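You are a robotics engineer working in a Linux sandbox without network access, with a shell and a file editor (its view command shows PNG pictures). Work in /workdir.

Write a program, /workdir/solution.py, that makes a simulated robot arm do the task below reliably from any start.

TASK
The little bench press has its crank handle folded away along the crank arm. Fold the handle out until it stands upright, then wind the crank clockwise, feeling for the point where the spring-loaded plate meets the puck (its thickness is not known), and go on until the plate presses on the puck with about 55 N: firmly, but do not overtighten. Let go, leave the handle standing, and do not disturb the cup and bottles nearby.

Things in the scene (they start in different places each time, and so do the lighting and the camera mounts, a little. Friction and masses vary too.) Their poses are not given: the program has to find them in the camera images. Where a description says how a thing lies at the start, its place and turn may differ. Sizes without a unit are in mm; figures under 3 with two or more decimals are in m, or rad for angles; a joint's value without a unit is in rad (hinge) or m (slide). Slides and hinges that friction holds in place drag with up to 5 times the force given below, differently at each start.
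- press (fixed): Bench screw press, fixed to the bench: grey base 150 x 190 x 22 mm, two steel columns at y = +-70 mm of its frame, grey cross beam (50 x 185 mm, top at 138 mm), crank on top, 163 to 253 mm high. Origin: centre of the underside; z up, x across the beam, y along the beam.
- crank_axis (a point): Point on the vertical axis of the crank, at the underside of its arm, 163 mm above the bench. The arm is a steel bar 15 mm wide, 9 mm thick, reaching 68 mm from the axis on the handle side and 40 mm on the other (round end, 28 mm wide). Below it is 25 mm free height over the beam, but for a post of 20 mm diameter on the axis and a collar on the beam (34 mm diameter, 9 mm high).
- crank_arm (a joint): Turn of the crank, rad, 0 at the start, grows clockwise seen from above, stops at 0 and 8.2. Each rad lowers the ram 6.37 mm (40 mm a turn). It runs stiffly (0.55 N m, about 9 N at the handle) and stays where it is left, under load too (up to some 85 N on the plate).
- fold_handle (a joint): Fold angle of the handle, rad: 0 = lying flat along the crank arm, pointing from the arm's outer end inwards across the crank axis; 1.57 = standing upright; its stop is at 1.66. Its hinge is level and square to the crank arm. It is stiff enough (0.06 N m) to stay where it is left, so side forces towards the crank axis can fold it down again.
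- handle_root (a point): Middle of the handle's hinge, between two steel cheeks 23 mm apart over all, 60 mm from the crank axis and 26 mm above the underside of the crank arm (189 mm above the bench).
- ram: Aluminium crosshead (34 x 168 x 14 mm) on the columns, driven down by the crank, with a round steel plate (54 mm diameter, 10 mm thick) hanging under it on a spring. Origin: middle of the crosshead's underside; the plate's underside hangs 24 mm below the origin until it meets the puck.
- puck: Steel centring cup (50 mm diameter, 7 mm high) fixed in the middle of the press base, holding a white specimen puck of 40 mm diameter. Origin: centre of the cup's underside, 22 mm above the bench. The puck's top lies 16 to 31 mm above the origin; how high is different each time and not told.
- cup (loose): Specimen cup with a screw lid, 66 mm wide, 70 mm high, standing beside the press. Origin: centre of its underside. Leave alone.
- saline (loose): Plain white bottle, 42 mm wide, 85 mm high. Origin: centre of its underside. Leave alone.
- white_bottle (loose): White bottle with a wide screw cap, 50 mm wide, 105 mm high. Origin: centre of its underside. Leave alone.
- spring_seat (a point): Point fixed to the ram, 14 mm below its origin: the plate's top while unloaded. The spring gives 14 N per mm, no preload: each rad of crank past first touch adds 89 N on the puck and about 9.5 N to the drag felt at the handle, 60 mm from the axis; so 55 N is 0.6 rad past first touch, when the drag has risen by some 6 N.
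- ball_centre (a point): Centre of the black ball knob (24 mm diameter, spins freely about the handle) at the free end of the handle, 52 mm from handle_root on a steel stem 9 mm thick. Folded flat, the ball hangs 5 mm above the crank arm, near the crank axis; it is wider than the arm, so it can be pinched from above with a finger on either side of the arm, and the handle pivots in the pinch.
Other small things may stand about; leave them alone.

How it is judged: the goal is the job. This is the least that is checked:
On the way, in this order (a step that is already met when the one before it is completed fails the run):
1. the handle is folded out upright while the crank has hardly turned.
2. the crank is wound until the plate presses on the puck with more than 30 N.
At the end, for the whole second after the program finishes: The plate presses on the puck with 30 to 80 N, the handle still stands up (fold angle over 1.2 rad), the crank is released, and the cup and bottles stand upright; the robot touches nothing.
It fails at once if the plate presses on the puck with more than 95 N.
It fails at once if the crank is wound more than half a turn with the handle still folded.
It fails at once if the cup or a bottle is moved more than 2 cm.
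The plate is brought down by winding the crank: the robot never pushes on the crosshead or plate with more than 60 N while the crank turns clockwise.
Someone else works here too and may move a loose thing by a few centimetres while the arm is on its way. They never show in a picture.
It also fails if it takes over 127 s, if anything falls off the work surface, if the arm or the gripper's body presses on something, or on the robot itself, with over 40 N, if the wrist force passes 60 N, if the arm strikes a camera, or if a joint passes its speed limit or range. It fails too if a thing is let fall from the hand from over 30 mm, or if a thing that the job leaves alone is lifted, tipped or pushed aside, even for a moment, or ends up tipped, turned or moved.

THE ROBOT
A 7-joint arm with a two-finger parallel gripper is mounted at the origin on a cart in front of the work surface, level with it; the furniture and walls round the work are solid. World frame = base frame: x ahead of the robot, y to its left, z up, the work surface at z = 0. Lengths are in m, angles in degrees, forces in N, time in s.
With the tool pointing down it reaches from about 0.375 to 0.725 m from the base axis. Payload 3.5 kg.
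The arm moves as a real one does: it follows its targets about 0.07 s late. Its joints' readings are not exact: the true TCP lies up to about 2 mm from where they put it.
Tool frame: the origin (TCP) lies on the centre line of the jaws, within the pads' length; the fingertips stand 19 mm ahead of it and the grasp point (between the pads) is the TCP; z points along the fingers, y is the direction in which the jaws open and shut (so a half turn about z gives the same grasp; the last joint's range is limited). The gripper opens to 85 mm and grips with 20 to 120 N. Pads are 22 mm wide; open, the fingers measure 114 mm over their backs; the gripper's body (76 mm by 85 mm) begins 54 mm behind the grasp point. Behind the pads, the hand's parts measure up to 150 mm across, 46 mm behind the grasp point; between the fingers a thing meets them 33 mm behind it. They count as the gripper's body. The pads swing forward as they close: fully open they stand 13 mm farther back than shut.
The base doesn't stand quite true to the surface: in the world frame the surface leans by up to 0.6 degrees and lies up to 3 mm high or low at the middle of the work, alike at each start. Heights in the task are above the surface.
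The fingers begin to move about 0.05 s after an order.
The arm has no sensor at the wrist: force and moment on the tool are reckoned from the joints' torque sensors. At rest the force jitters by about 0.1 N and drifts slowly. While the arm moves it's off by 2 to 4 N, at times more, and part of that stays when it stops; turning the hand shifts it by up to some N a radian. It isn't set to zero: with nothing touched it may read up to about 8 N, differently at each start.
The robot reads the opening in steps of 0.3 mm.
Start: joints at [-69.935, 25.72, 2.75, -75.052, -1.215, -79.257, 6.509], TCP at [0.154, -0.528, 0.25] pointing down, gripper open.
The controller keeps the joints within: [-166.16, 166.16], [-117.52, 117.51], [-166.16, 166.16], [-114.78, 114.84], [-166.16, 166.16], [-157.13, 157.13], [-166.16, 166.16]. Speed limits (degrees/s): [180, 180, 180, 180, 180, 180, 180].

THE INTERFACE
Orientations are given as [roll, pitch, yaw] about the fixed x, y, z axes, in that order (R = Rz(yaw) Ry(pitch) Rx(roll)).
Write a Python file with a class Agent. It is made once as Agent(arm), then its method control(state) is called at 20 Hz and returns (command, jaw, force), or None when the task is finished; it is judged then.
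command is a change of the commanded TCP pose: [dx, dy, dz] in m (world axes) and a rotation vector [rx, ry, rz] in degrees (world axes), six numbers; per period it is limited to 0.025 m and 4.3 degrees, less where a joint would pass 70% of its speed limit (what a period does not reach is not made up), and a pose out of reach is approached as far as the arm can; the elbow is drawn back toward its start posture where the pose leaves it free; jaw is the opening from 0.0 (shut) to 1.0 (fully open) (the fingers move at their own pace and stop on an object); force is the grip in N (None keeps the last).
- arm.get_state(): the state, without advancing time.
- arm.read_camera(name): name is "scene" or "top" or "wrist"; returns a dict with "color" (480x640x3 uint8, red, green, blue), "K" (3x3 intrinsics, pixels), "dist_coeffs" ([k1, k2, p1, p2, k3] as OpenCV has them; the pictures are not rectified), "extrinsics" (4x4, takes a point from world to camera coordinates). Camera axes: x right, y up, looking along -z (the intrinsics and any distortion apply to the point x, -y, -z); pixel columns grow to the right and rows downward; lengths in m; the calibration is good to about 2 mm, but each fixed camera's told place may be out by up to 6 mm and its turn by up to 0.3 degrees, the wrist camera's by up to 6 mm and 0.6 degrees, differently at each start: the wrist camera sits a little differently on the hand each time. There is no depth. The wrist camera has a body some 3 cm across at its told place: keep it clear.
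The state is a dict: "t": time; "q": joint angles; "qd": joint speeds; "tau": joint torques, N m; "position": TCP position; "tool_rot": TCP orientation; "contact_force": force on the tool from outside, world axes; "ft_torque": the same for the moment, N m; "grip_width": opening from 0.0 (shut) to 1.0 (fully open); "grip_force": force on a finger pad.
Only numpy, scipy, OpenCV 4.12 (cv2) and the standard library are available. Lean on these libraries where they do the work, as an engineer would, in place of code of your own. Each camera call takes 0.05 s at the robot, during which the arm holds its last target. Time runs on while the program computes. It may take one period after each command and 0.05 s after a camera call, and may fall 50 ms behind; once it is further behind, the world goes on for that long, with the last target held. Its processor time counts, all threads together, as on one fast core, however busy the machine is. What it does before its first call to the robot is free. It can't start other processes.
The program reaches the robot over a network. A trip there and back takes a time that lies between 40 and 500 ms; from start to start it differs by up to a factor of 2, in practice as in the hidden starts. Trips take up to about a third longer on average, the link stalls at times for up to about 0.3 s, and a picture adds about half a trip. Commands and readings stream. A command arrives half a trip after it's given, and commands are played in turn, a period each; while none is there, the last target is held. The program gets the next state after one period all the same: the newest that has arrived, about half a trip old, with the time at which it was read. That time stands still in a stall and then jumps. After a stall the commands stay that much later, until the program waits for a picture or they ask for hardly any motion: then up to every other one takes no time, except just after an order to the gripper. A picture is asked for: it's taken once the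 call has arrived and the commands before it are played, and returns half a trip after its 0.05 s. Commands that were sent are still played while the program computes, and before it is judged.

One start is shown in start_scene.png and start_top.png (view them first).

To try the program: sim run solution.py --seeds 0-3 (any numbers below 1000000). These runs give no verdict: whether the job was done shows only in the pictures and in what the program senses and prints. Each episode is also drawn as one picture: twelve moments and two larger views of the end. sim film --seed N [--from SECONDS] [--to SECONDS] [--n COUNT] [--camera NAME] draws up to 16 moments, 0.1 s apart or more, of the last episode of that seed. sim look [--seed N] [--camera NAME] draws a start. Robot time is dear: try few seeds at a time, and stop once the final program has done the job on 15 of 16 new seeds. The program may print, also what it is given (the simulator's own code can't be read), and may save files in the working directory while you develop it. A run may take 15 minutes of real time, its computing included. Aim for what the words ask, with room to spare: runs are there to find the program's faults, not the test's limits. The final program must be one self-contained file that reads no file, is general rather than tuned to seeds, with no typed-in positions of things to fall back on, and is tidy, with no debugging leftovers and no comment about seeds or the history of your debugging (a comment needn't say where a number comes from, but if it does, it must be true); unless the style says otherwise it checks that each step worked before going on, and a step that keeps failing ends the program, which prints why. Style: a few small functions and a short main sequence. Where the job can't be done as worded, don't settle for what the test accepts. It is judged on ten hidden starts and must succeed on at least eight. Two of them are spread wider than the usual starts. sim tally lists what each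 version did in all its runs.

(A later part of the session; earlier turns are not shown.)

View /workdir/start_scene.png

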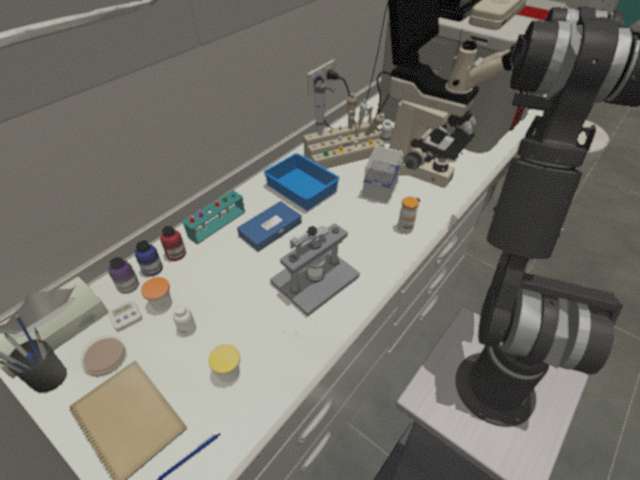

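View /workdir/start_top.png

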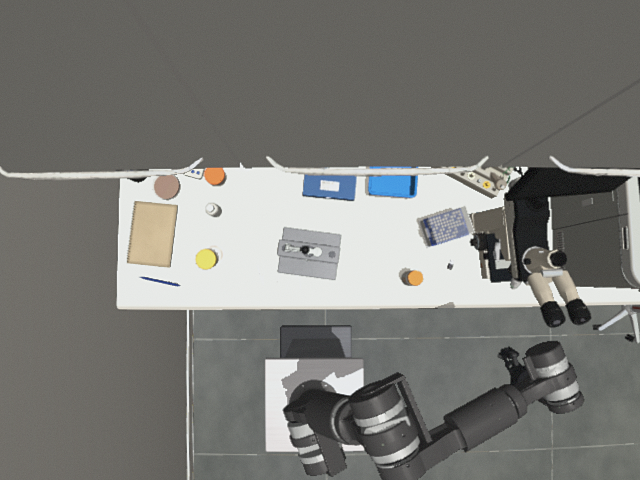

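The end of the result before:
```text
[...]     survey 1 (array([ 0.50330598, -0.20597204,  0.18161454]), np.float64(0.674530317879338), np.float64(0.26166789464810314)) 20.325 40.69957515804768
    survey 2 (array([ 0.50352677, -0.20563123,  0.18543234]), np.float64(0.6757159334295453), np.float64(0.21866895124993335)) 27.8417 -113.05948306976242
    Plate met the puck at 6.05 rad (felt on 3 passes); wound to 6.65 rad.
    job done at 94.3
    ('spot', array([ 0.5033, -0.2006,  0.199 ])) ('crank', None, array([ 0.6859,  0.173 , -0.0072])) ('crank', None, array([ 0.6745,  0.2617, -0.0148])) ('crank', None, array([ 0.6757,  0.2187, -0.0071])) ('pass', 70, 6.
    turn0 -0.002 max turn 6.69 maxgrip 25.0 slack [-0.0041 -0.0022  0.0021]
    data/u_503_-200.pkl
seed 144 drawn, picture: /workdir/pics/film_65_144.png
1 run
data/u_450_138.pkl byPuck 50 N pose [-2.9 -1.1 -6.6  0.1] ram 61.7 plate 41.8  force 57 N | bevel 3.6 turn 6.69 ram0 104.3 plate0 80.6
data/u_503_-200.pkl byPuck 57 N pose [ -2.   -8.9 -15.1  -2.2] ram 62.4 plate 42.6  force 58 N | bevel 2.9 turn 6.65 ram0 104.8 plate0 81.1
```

```bash
cd /workdir; md5sum solution.py; sim run dev.py --seeds 3000-3007 > a.log; sim run dev.py --seeds 3008-3015 > b.log; cat a.log b.log | grep -v "drawn\|printed:" | sed 's/peaks (forces.*limit)://; s/array//g' | cut -c1-200; python3 gap.py data/u_*
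```

```text
acb6fcc8f535789d564f8bd133401946  solution.py
seed 3000: ran (86.13 s, 0.92 s of it while the program computed)
   {'wrist_N': 20.08, 'joint_speed': 0.41}
    Plate met the puck at 4.54 rad (felt on 3 passes); wound to 5.13 rad.
    job done at 73.3333
    ('spot', ([ 0.448, -0.122,  0.189])) ('crank', None, ([ 0.8486,  0.0591, -0.0071])) ('pass', 49, 4.56) ('pass', 59, 4.57) ('pass', 69, 4.54)
    turn0 0.014 max turn 5.22 maxgrip 25.0 slack [-0.0015  0.0002  0.0048]
    data/u_448_-121.pkl
seed 3001: ran (86.06 s, 0.95 s of it while the program computed)
   {'wrist_N': 18.69, 'joint_speed': 0.66}
    Plate met the puck at 5.10 rad (felt on 3 passes); wound to 5.69 rad.
    job done at 73.6333
    ('spot', ([0.4911, 0.0813, 0.199 ])) ('crank', None, ([1.8306, 0.2469, 0.0019])) ('pass', 49, 5.07) ('pass', 59, 5.11) ('pass', 69, 5.1)
    turn0 -0.009 max turn 5.76 maxgrip 25.0 slack [-0.0027 -0.0016  0.0026]
    data/u_491_81.pkl
seed 3002: ran (85.73 s, 0.92 s of it while the program computed)
   {'wrist_N': 17.47, 'joint_speed': 0.47}
    Plate met the puck at 4.66 rad (felt on 3 passes); wound to 5.26 rad.
    job done at 73.3583
    ('spot', ([0.4814, 0.0119, 0.199 ])) ('crank', None, ([ 1.8416,  0.0587, -0.0055])) ('pass', 49, 4.68) ('pass', 58, 4.66) ('pass', 68, 4.66)
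    turn0 0.002 max turn 5.32 maxgrip 25.0 slack [-0.0011 -0.001   0.0008]
    data/u_481_11.pkl
seed 3003: ran (88.24 s, 0.93 s of it while the program computed)
   {'wrist_N': 16.77, 'joint_speed': 0.7}
    Plate met the puck at 3.93 rad (felt on 3 passes); wound to 4.52 rad.
    job done at 75.7167
    ('spot', ([0.5904, 0.1428, 0.199 ])) ('crank', None, ([ 2.0361,  0.0756, -0.0039])) ('pass', 49, 4.01) ('pass', 60, 4.02) ('pass', 70, 3.93)
    turn0 -0.006 max turn 4.64 maxgrip 25.0 slack [ 0.0034 -0.0013  0.0008]
    data/u_590_142.pkl
seed 3004: ran (85.55 s, 0.87 s of it while the program computed)
   {'wrist_N': 22.59, 'joint_speed': 0.39}
    Plate met the puck at 5.16 rad (felt on 3 passes); wound to 5.75 rad.
    job done at 72.7833
    ('spot', ([0.4775, 0.0238, 0.199 ])) ('crank', None, ([ 1.4521,  0.2257, -0.002 ])) ('pass', 49, 5.04) ('pass', 58, 5.15) ('pass', 68, 5.16)
    turn0 -0.010 max turn 5.79 maxgrip 37.5 slack [-0.0029 -0.001   0.004 ]
    data/u_477_23.pkl
seed 3005: ran (84.6 s, 0.88 s of it while the program computed)
   {'wrist_N': 17.51, 'joint_speed': 0.45}
    Plate met the puck at 4.07 rad (felt on 3 passes); wound to 4.67 rad.
    job done at 72.0417
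    ('spot', ([0.436, 0.112, 0.189])) ('crank', None, ([ 2.1014,  0.0485, -0.0001])) ('pass', 47, 3.98) ('pass', 57, 4.06) ('pass', 67, 4.07)
    turn0 -0.009 max turn 4.70 maxgrip 25.0 slack [ 0.0018 -0.0022  0.0011]
    data/u_436_112.pkl
seed 3006: ran (88.28 s, 0.92 s of it while the program computed)
   {'wrist_N': 18.16, 'joint_speed': 0.7}
    Plate met the puck at 5.55 rad (felt on 3 passes); wound to 6.14 rad.
    job done at 76.0417
    ('spot', ([0.531 , 0.0713, 0.199 ])) ('crank', None, ([ 1.8475,  0.1666, -0.0022])) ('pass', 52, 5.55) ('pass', 62, 5.57) ('pass', 71, 5.55)
    turn0 -0.007 max turn 6.21 maxgrip 25.0 slack [-0.0024 -0.0014  0.0023]
    data/u_531_71.pkl
seed 3007: ran (86.83 s, 0.88 s of it while the program computed)
   {'wrist_N': 19.79, 'joint_speed': 0.39}
    Plate met the puck at 4.76 rad (felt on 3 passes); wound to 5.35 rad.
    job done at 74.2333
    ('spot', ([0.462, 0.116, 0.189])) ('crank', None, ([ 1.6774,  0.0663, -0.0017])) ('pass', 49, 4.75) ('pass', 59, 4.76) ('pass', 69, 4.76)
    turn0 -0.002 max turn 5.40 maxgrip 25.0 slack [-0.0032 -0.0002  0.0035]
    data/u_462_116.pkl
8 run
seed 3008: ran (85.51 s, 0.91 s of it while the program computed)
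   {'wrist_N': 18.21, 'joint_speed': 0.39}
    Plate met the puck at 4.44 rad (felt on 3 passes); wound to 5.03 rad.
    job done at 73.3083
    ('spot', ([0.502, 0.018, 0.189])) ('crank', None, ([ 1.401 ,  0.2047, -0.0023])) ('pass', 48, 4.43) ('pass', 58, 4.44) ('pass', 69, 4.44)
    turn0 -0.002 max turn 5.08 maxgrip 25.0 slack [-0.0029 -0.0005  0.0038]
    data/u_502_18.pkl
seed 3009: ran (87.68 s, 0.89 s of it while the program computed)
   {'wrist_N': 19.28, 'joint_speed': 0.39}
    Plate met the puck at 5.06 rad (felt on 3 passes); wound to 5.66 rad.
    job done at 75.9417
    ('spot', ([ 0.498, -0.144,  0.189])) ('crank', None, ([ 1.0397,  0.0516, -0.0091])) ('pass', 51, 5.02) ('pass', 61, 4.89) ('pass', 71, 5.06)
    turn0 -0.001 max turn 5.66 maxgrip 25.0 slack [-0.0034  0.0001  0.004 ]
    data/u_498_-143.pkl
seed 3010: ran (84.38 s, 0.88 s of it while the program computed)
   {'wrist_N': 21.02, 'joint_speed': 0.4}
    Plate met the puck at 4.86 rad (felt on 3 passes); wound to 5.46 rad.
    job done at 72.2167
    ('spot', ([ 0.4534, -0.0318,  0.199 ])) ('crank', None, ([ 1.1704,  0.2398, -0.0047])) ('pass', 48, 4.86) ('pass', 58, 4.87) ('pass', 68, 4.86)
    turn0 -0.006 max turn 5.51 maxgrip 25.0 slack [-0.0013 -0.001   0.0037]
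    data/u_453_-31.pkl
seed 3011: ran (86.29 s, 0.92 s of it while the program computed)
   {'wrist_N': 19.45, 'joint_speed': 0.7}
    Plate met the puck at 5.04 rad (felt on 3 passes); wound to 5.64 rad.
    job done at 74.4083
    ('spot', ([ 0.4455, -0.0797,  0.199 ])) ('crank', None, ([ 1.5353,  0.1481, -0.0049])) ('pass', 49, 5.06) ('pass', 59, 5.04) ('pass', 70, 5.04)
    turn0 -0.010 max turn 5.69 maxgrip 25.0 slack [-0.0045  0.0003  0.003 ]
    data/u_445_-79.pkl
seed 3012: ran (84.87 s, 0.9 s of it while the program computed)
   {'wrist_N': 18.48, 'joint_speed': 0.39}
    Plate met the puck at 4.29 rad (felt on 3 passes); wound to 4.89 rad.
    job done at 72.9583
    ('spot', ([0.562, 0.048, 0.189])) ('crank', None, ([ 1.2137,  0.1408, -0.0027])) ('pass', 47, 4.35) ('pass', 57, 4.31) ('pass', 68, 4.29)
    turn0 0.006 max turn 4.97 maxgrip 25.0 slack [-0.0026  0.0006  0.0029]
    data/u_562_48.pkl
seed 3013: ran (87.55 s, 0.91 s of it while the program computed)
   {'wrist_N': 19.4, 'joint_speed': 0.39}
    Plate met the puck at 5.51 rad (felt on 3 passes); wound to 6.10 rad.
    job done at 75.35
    ('spot', ([0.4972, 0.1051, 0.199 ])) ('crank', None, ([ 1.4477,  0.1669, -0.0051])) ('pass', 52, 5.52) ('pass', 62, 5.52) ('pass', 71, 5.51)
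    turn0 -0.004 max turn 6.16 maxgrip 25.0 slack [-0.0016 -0.0031  0.0027]
    data/u_497_105.pkl
seed 3014: ran (92.45 s, 0.9 s of it while the program computed)
   {'wrist_N': 17.49, 'joint_speed': 0.39}
    Plate met the puck at 5.36 rad (felt on 3 passes); wound to 5.96 rad.
    job done at 77.95
    ('spot', ([ 0.4532, -0.0415,  0.209 ])) ('crank', None, ([ 2.0442,  0.1039, -0.0021])) ('pass', 54, 5.39) ('pass', 63, 5.38) ('pass', 73, 5.36)
    turn0 0.002 max turn 6.05 maxgrip 25.0 slack [-0.0011 -0.0003  0.0023]
    data/u_453_-41.pkl
seed 3015: ran (90.61 s, 0.84 s of it while the program computed)
   {'wrist_N': 17.36, 'joint_speed': 0.49}
    Plate met the puck at 6.18 rad (felt on 3 passes); wound to 6.78 rad.
    job done at 77.475
    ('spot', ([ 0.5388, -0.0459,  0.199 ])) ('crank', None, ([1.6048, 0.0313, 0.    ])) ('pass', 54, 6.19) ('pass', 63, 6.17) ('pass', 72, 6.18)
    turn0 -0.010 max turn 6.82 maxgrip 25.0 slack [-0.001  -0.0044  0.0026]
    data/u_538_-45.pkl
8 run
data/u_436_112.pkl byPuck 56 N pose [ 1.   3.4 -1.3 -0.5] ram 74.5 plate 55.1  force 64 N | bevel 4.3 turn 4.67 ram0 104.2 plate0 81.0
data/u_445_-79.pkl byPuck 66 N pose [ -2.5   1.8 -10.4  -0.5] ram 74.8 plate 49.6  force -18 N | bevel 2.7 turn 5.64 ram0 110.8 plate0 81.7
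data/u_448_-121.pkl byPuck 59 N pose [  2.9  -7.8 -11.8  -4.1] ram 68.6 plate 52.3  force 108 N | bevel 4.6 turn 5.13 ram0 101.3 plate0 81.2
data/u_453_-31.pkl byPuck 56 N pose [-1.6 -5.7 -6.6 -2.7] ram 69.7 plate 50.1  force 61 N | bevel 1.5 turn 5.46 ram0 104.4 plate0 81.0
data/u_453_-41.pkl byPuck 62 N pose [-4.8  1.1 -3.5 -0.1] ram 66.3 plate 47.2  force 69 N | bevel 3.6 turn 5.96 ram0 104.3 plate0 81.4
data/u_462_116.pkl byPuck 53 N pose [ 3.4 -1.2 -8.4 -2.4] ram 71.2 plate 50.5  force 46 N | bevel 3.6 turn 5.35 ram0 105.3 plate0 80.8
data/u_477_23.pkl byPuck 57 N pose [ 1.8 -0.  -5.5  0.1] ram 67.9 plate 48.3  force 62 N | bevel 3.4 turn 5.75 ram0 104.5 plate0 81.1
data/u_481_11.pkl byPuck 62 N pose [ 2.1  3.5 -2.8 -2.4] ram 71.3 plate 51.7  force 62 N | bevel 4.6 turn 5.26 ram0 104.8 plate0 81.4
data/u_491_81.pkl byPuck 57 N pose [ 2.3 -1.   0.3  0.4] ram 68.4 plate 48.6  force 60 N | bevel 4.3 turn 5.69 ram0 104.6 plate0 81.1
data/u_497_105.pkl byPuck 52 N pose [ 0.7 -8.5 -5.9 -1. ] ram 65.7 plate 45.6  force 55 N | bevel 3.7 turn 6.10 ram0 104.6 plate0 80.7
data/u_498_-143.pkl byPuck 52 N pose [  1.3 -12.8  -6.8  -3.4] ram 69.1 plate 48.5  force 48 N | bevel 3.2 turn 5.66 ram0 105.1 plate0 80.7
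data/u_502_18.pkl byPuck 62 N pose [ 4.9  0.  -4.6 -2.7] ram 72.7 plate 53.2  force 63 N | bevel 2.2 turn 5.03 ram0 104.7 plate0 81.4
data/u_531_71.pkl byPuck 74 N pose [ -7.3  -6.5 -12.3   3.5] ram 66.8 plate 47.0  force 59 N | bevel 0.0 turn 6.14 ram0 105.9 plate0 82.3
data/u_538_-45.pkl byPuck 43 N pose [ 8.6 -0.9 -4.5 -3.5] ram 61.3 plate 40.7  force 48 N | bevel 1.4 turn 6.78 ram0 104.5 plate0 80.1
data/u_562_48.pkl byPuck 66 N pose [-4.6 -0.7 -4.  -1.1] ram 74.1 plate 54.4  force 60 N | bevel 3.4 turn 4.89 ram0 105.2 plate0 81.7
data/u_590_142.pkl byPuck 60 N pose [-3.5 -3.4 -1.8 -0.8] ram 80.1 plate 56.3  force 3 N | bevel 0.0 turn 4.52 ram0 108.9 plate0 81.3
```

```bash
cd /workdir; python3 gap.py data/u_445_-79* data/u_448* data/u_590* data/u_531* >/dev/null; sim run solution.py --seeds 3003-3003 > a.log & sim run solution.py --seeds 3011-3011 > b.log; wait; cat a.log b.log
python3 - <<'E'
import pickle,glob,numpy as np
for f in sorted(glob.glob('data/u_*')):
    log,pics,D,W=pickle.load(open(f,'rb'));W=np.array(W);L=[l for l in log if l['tag']=='wind'];d=np.array([l['position'] for l in L])-W[0,5:8]
    a=np.arctan2(d[:,2],.06-np.hypot(d[:,0],d[:,1]));print(f,'qd %.0f fold min %.2f end %.2f'%(np.abs([l['qd'] for l in log]).max(),a.min(),a[-1]),'peak extra N %.0f'%(89*(W[:,2].max()-W[-1,2]-.03)))
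E
cp $(grep -o '/workdir/pics/film.*png' a.log) m.png; sim tally | tail -15
```

View /workdir/g.png

View /workdir/m.png

```text
seed 3003: ran (76.91 s, 0.51 s of it while the program computed)
  peaks (forces smoothed over 0.04 s; joint_speed as a share of its limit): {'wrist_N': 16.09, 'joint_speed': 0.39}
  printed:
    Plate met the puck at 3.94 rad (felt on 3 passes); wound to 4.54 rad.
seed 3003 drawn, picture: /workdir/pics/film_83_3003.png
1 run
seed 3011: ran (75.92 s, 0.53 s of it while the program computed)
  peaks (forces smoothed over 0.04 s; joint_speed as a share of its limit): {'wrist_N': 20.08, 'joint_speed': 0.4}
  printed:
    Plate met the puck at 5.05 rad (felt on 3 passes); wound to 5.65 rad.
seed 3011 drawn, picture: /workdir/pics/film_82_3011.png
1 run
data/u_436_112.pkl qd 73 fold min 1.50 end 1.57 peak extra N 0
data/u_445_-79.pkl qd 71 fold min 1.52 end 1.58 peak extra N 2
data/u_448_-121.pkl qd 73 fold min 1.52 end 1.56 peak extra N 5
data/u_453_-31.pkl qd 71 fold min 1.52 end 1.55 peak extra N 2
data/u_453_-41.pkl qd 71 fold min 1.47 end 1.53 peak extra N 5
data/u_462_116.pkl qd 71 fold min 1.52 end 1.56 peak extra N 2
data/u_477_23.pkl qd 71 fold min 1.53 end 1.57 peak extra N 1
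data/u_481_11.pkl qd 70 fold min 1.46 end 1.57 peak extra N 3
data/u_491_81.pkl qd 70 fold min 1.52 end 1.54 peak extra N 3
data/u_497_105.pkl qd 70 fold min 1.53 end 1.55 peak extra N 3
data/u_498_-143.pkl qd 70 fold min 1.54 end 1.56 peak extra N -3
data/u_502_18.pkl qd 69 fold min 1.51 end 1.58 peak extra N 2
data/u_531_71.pkl qd 70 fold min 1.50 end 1.54 peak extra N 3
data/u_538_-45.pkl qd 69 fold min 1.50 end 1.51 peak extra N 2
data/u_562_48.pkl qd 70 fold min 1.52 end 1.56 peak extra N 5
data/u_590_142.pkl qd 69 fold min 1.46 end 1.56 peak extra N 8
versions 1-1: 6 runs
version 2, probe2.py: 2 runs, on seeds 1-2; peak wrist force 4 N, highest fall 0 mm, largest shift of a thing to be left alone 0 mm
version 3, dev.py: 2 runs, on seeds 1-2; peak wrist force 18 N, highest fall 0 mm, largest shift of a thing to be left alone 0 mm
version 4, dev.py: 4 runs, on seeds 1-4; peak wrist force 0 N, highest fall 0 mm, largest shift of a thing to be left alone 0 mm
version 5, dev.py: 4 runs, on seeds 1-4; peak wrist force 18 N, highest fall 0 mm, largest shift of a thing to be left alone 0 mm
version 6, cal.py: 1 runs, on seeds 1; peak wrist force 13 N, highest fall 0 mm, largest shift of a thing to be left alone 0 mm
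version 7, dev.py: 4 runs, on seeds 4-7; peak wrist force 18 N, highest fall 0 mm, largest shift of a thing to be left alone 0 mm
version 8, dev.py: 4 runs, on seeds 5-8; peak wrist force 22 N, highest fall 0 mm, largest shift of a thing to be left alone 0 mm
version 9, probe.py: 24 runs, on seeds 100-123; peak wrist force 0 N, highest fall 0 mm, largest shift of a thing to be left alone 0 mm
version 10, dev.py: 12 runs, on seeds 109,118,126,144,2000-2007; peak wrist force 20 N, highest fall 0 mm, largest shift of a thing to be left alone 0 mm
version 11, dev.py: 17 runs, on seeds 2000,3000-3015; peak wrist force 23 N, highest fall 0 mm, largest shift of a thing to be left alone 0 mm
version 12, retry.py: 1 runs, on seeds 144; peak wrist force 18 N, highest fall 0 mm, largest shift of a thing to be left alone 0 mm
version 13, solution.py as it stands: 2 runs, on seeds 3003,3011; peak wrist force 20 N, highest fall 0 mm, largest shift of a thing to be left alone 0 mm
```

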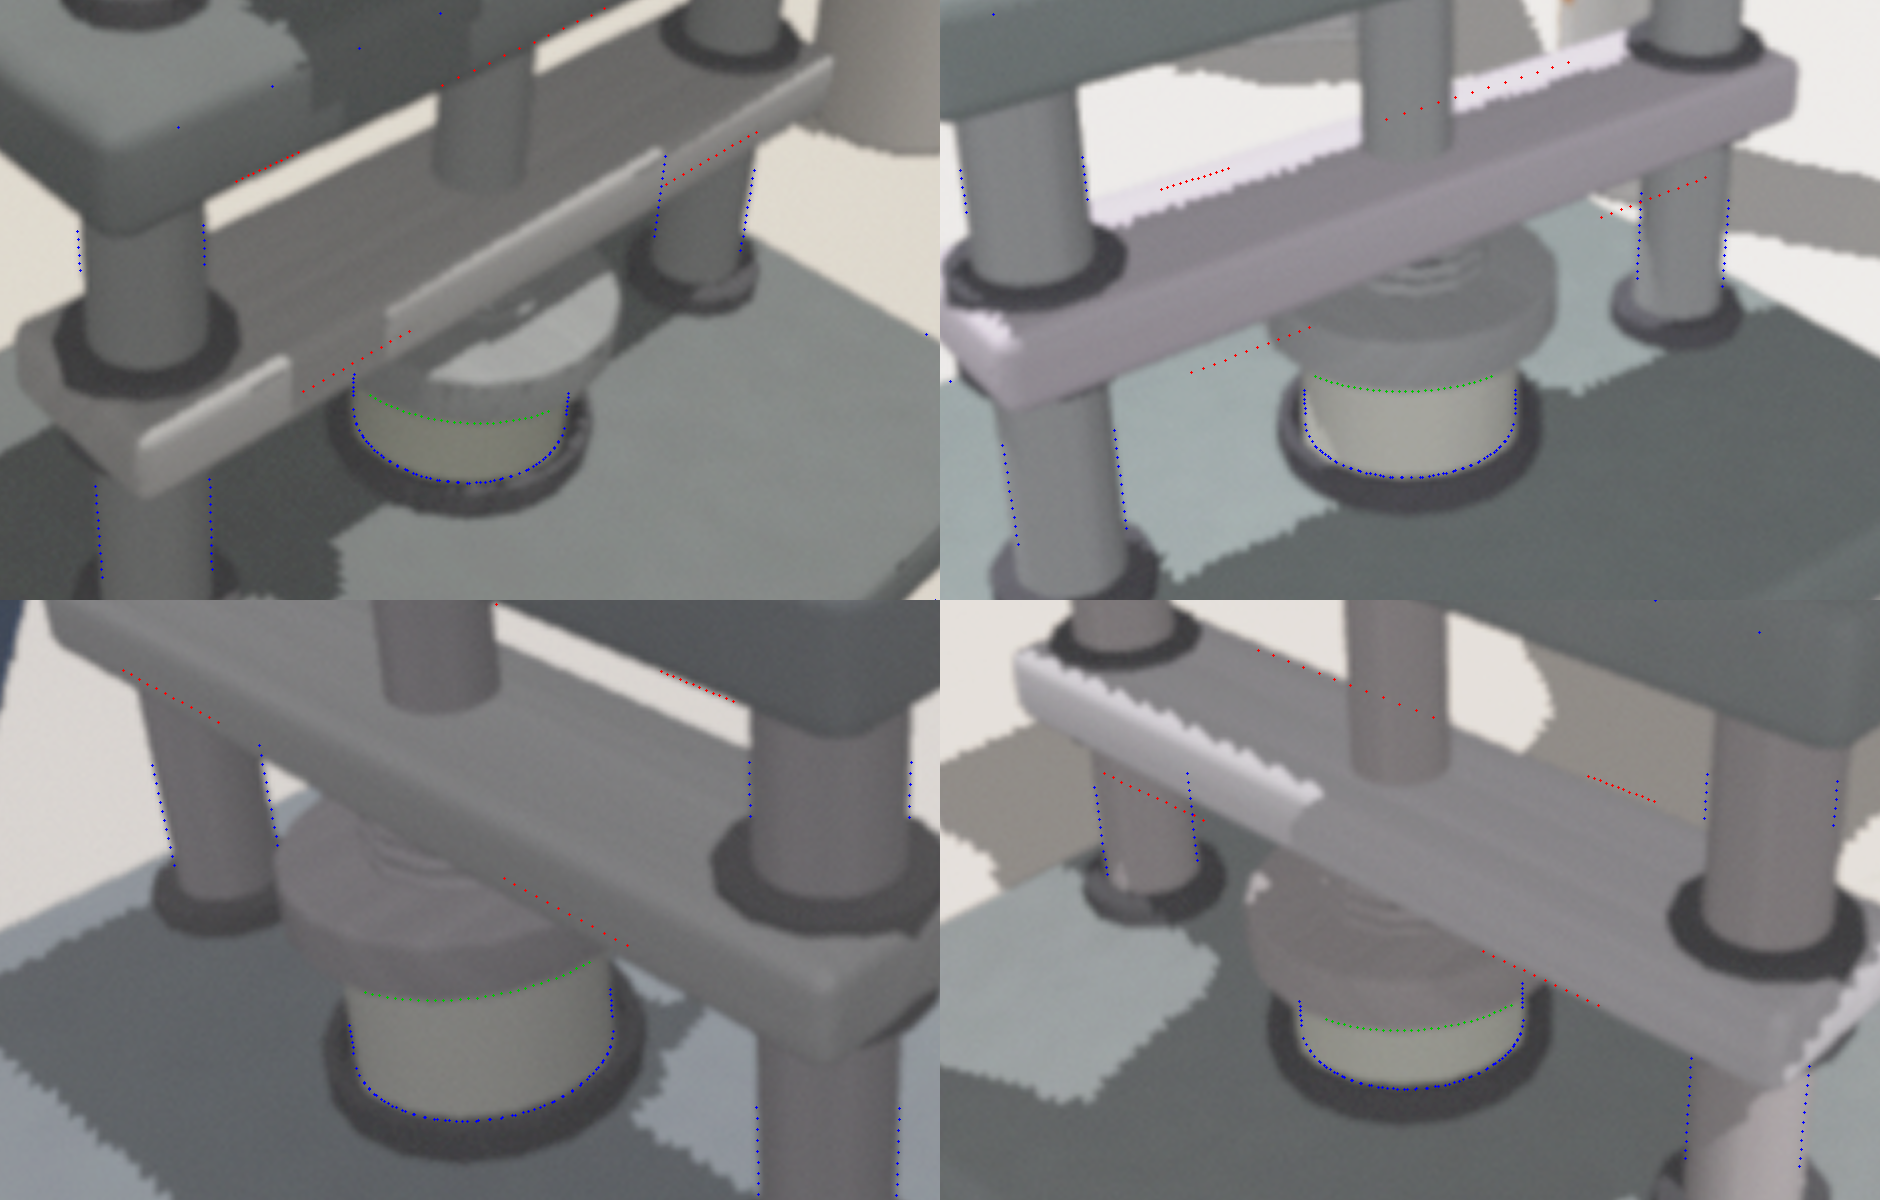

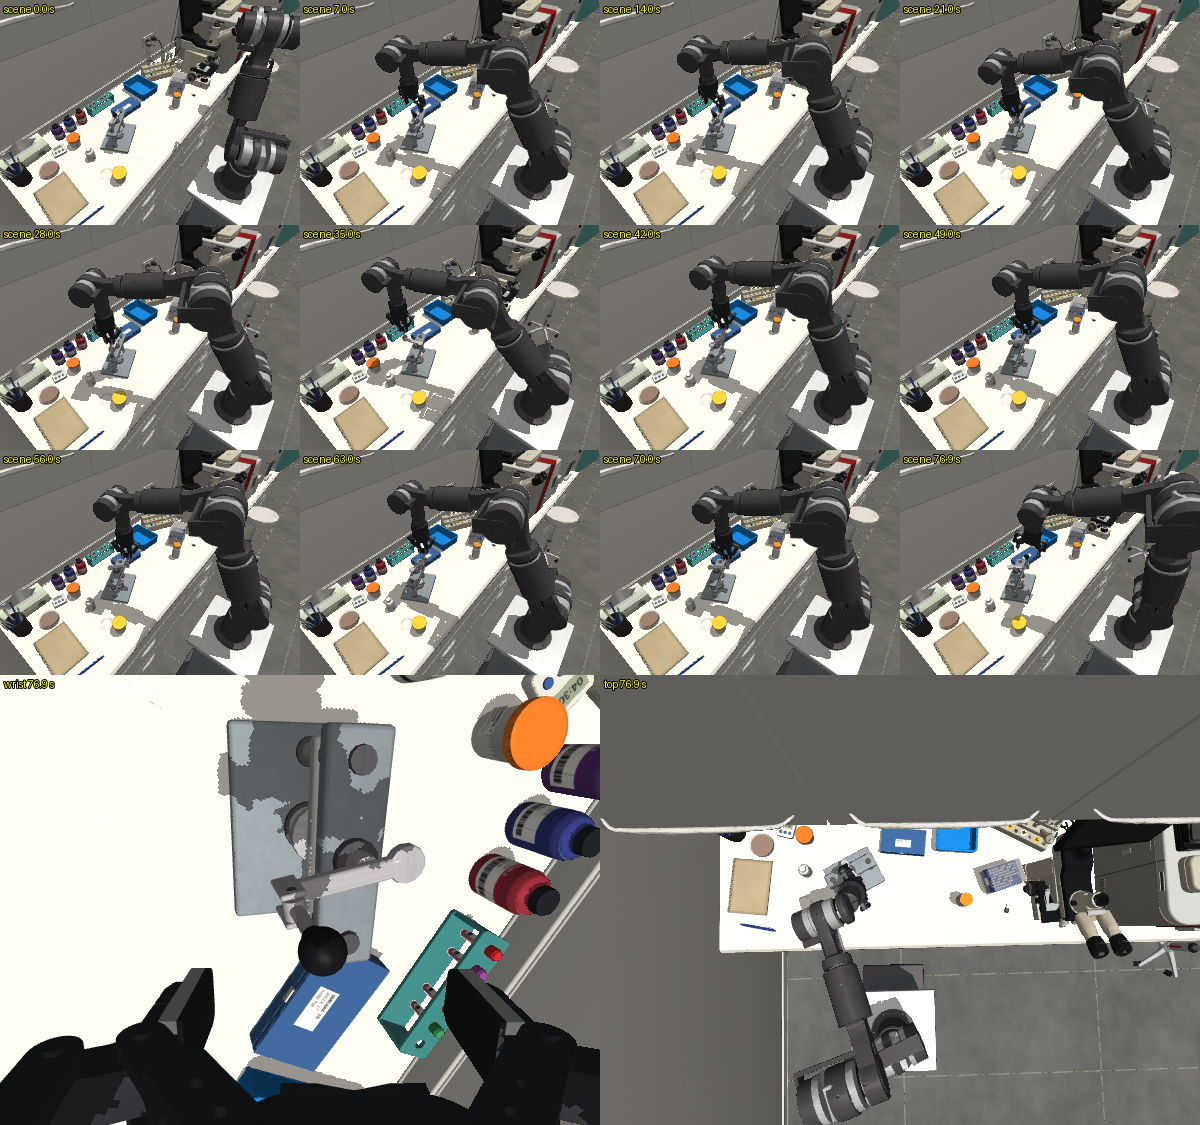

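```bash
cd /workdir; md5sum solution.py; grep -n -i "dbg\|seed\|pickle\|open(" solution.py; wc -l solution.py; sed -n '/^def sight_ball/,/^def neck/p' solution.py
```

```text
acb6fcc8f535789d564f8bd133401946  solution.py
468 solution.py
def sight_ball(picture, guess):
    """A point on the line of sight through the ball's centre, from its outline near guess."""
    across = np.linalg.svd((guess - picture.eye)[None])[2][1:]
    cell = 0.001
    grid = np.stack(np.mgrid[-48:49, -48:49], -1) * cell
    contrast = ball_contrast(picture.at(guess + grid @ across), cell)[20:-20, 20:-20]
    rough = grid[20:-20, 20:-20].reshape(-1, 2)[contrast.argmax()]

    spokes = heading(np.radians(np.arange(0, 360, 4)))[:, :2]

    def edges(circles):
        """Outward rise in brightness at each spoke of each (x, y, radius) circle."""
        inner, outer = (picture.at(guess + (circles[:, None, :2] + spokes * (circles[:, None, 2:] + d)) @ across)
                        for d in (-0.0004, 0.0004))
        return outer - inner

    circles = [*rough, BALL_R] + np.mgrid[-10:11, -10:11, -4:4].reshape(3, -1).T * 0.0005
    circle = circles[np.tanh(edges(circles) / 0.1).sum(1).argmax()]
    nearby = circle + np.outer(np.linspace(-0.0012, 0.0012, 25), [0, 0, 1])
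    outline = circle[:2] + spokes * nearby[edges(nearby).argmax(0), 2:]
    fit = least_squares(lambda c: np.linalg.norm(outline - c[:2], axis=1) - c[2],
                        circle, loss="cauchy", f_scale=0.0002)
    if np.mean(edges(fit.x[None]) > 0.04) < 0.6:
        return None
    return guess + fit.x[:2] @ across


def neck_bearing(sightings):
```

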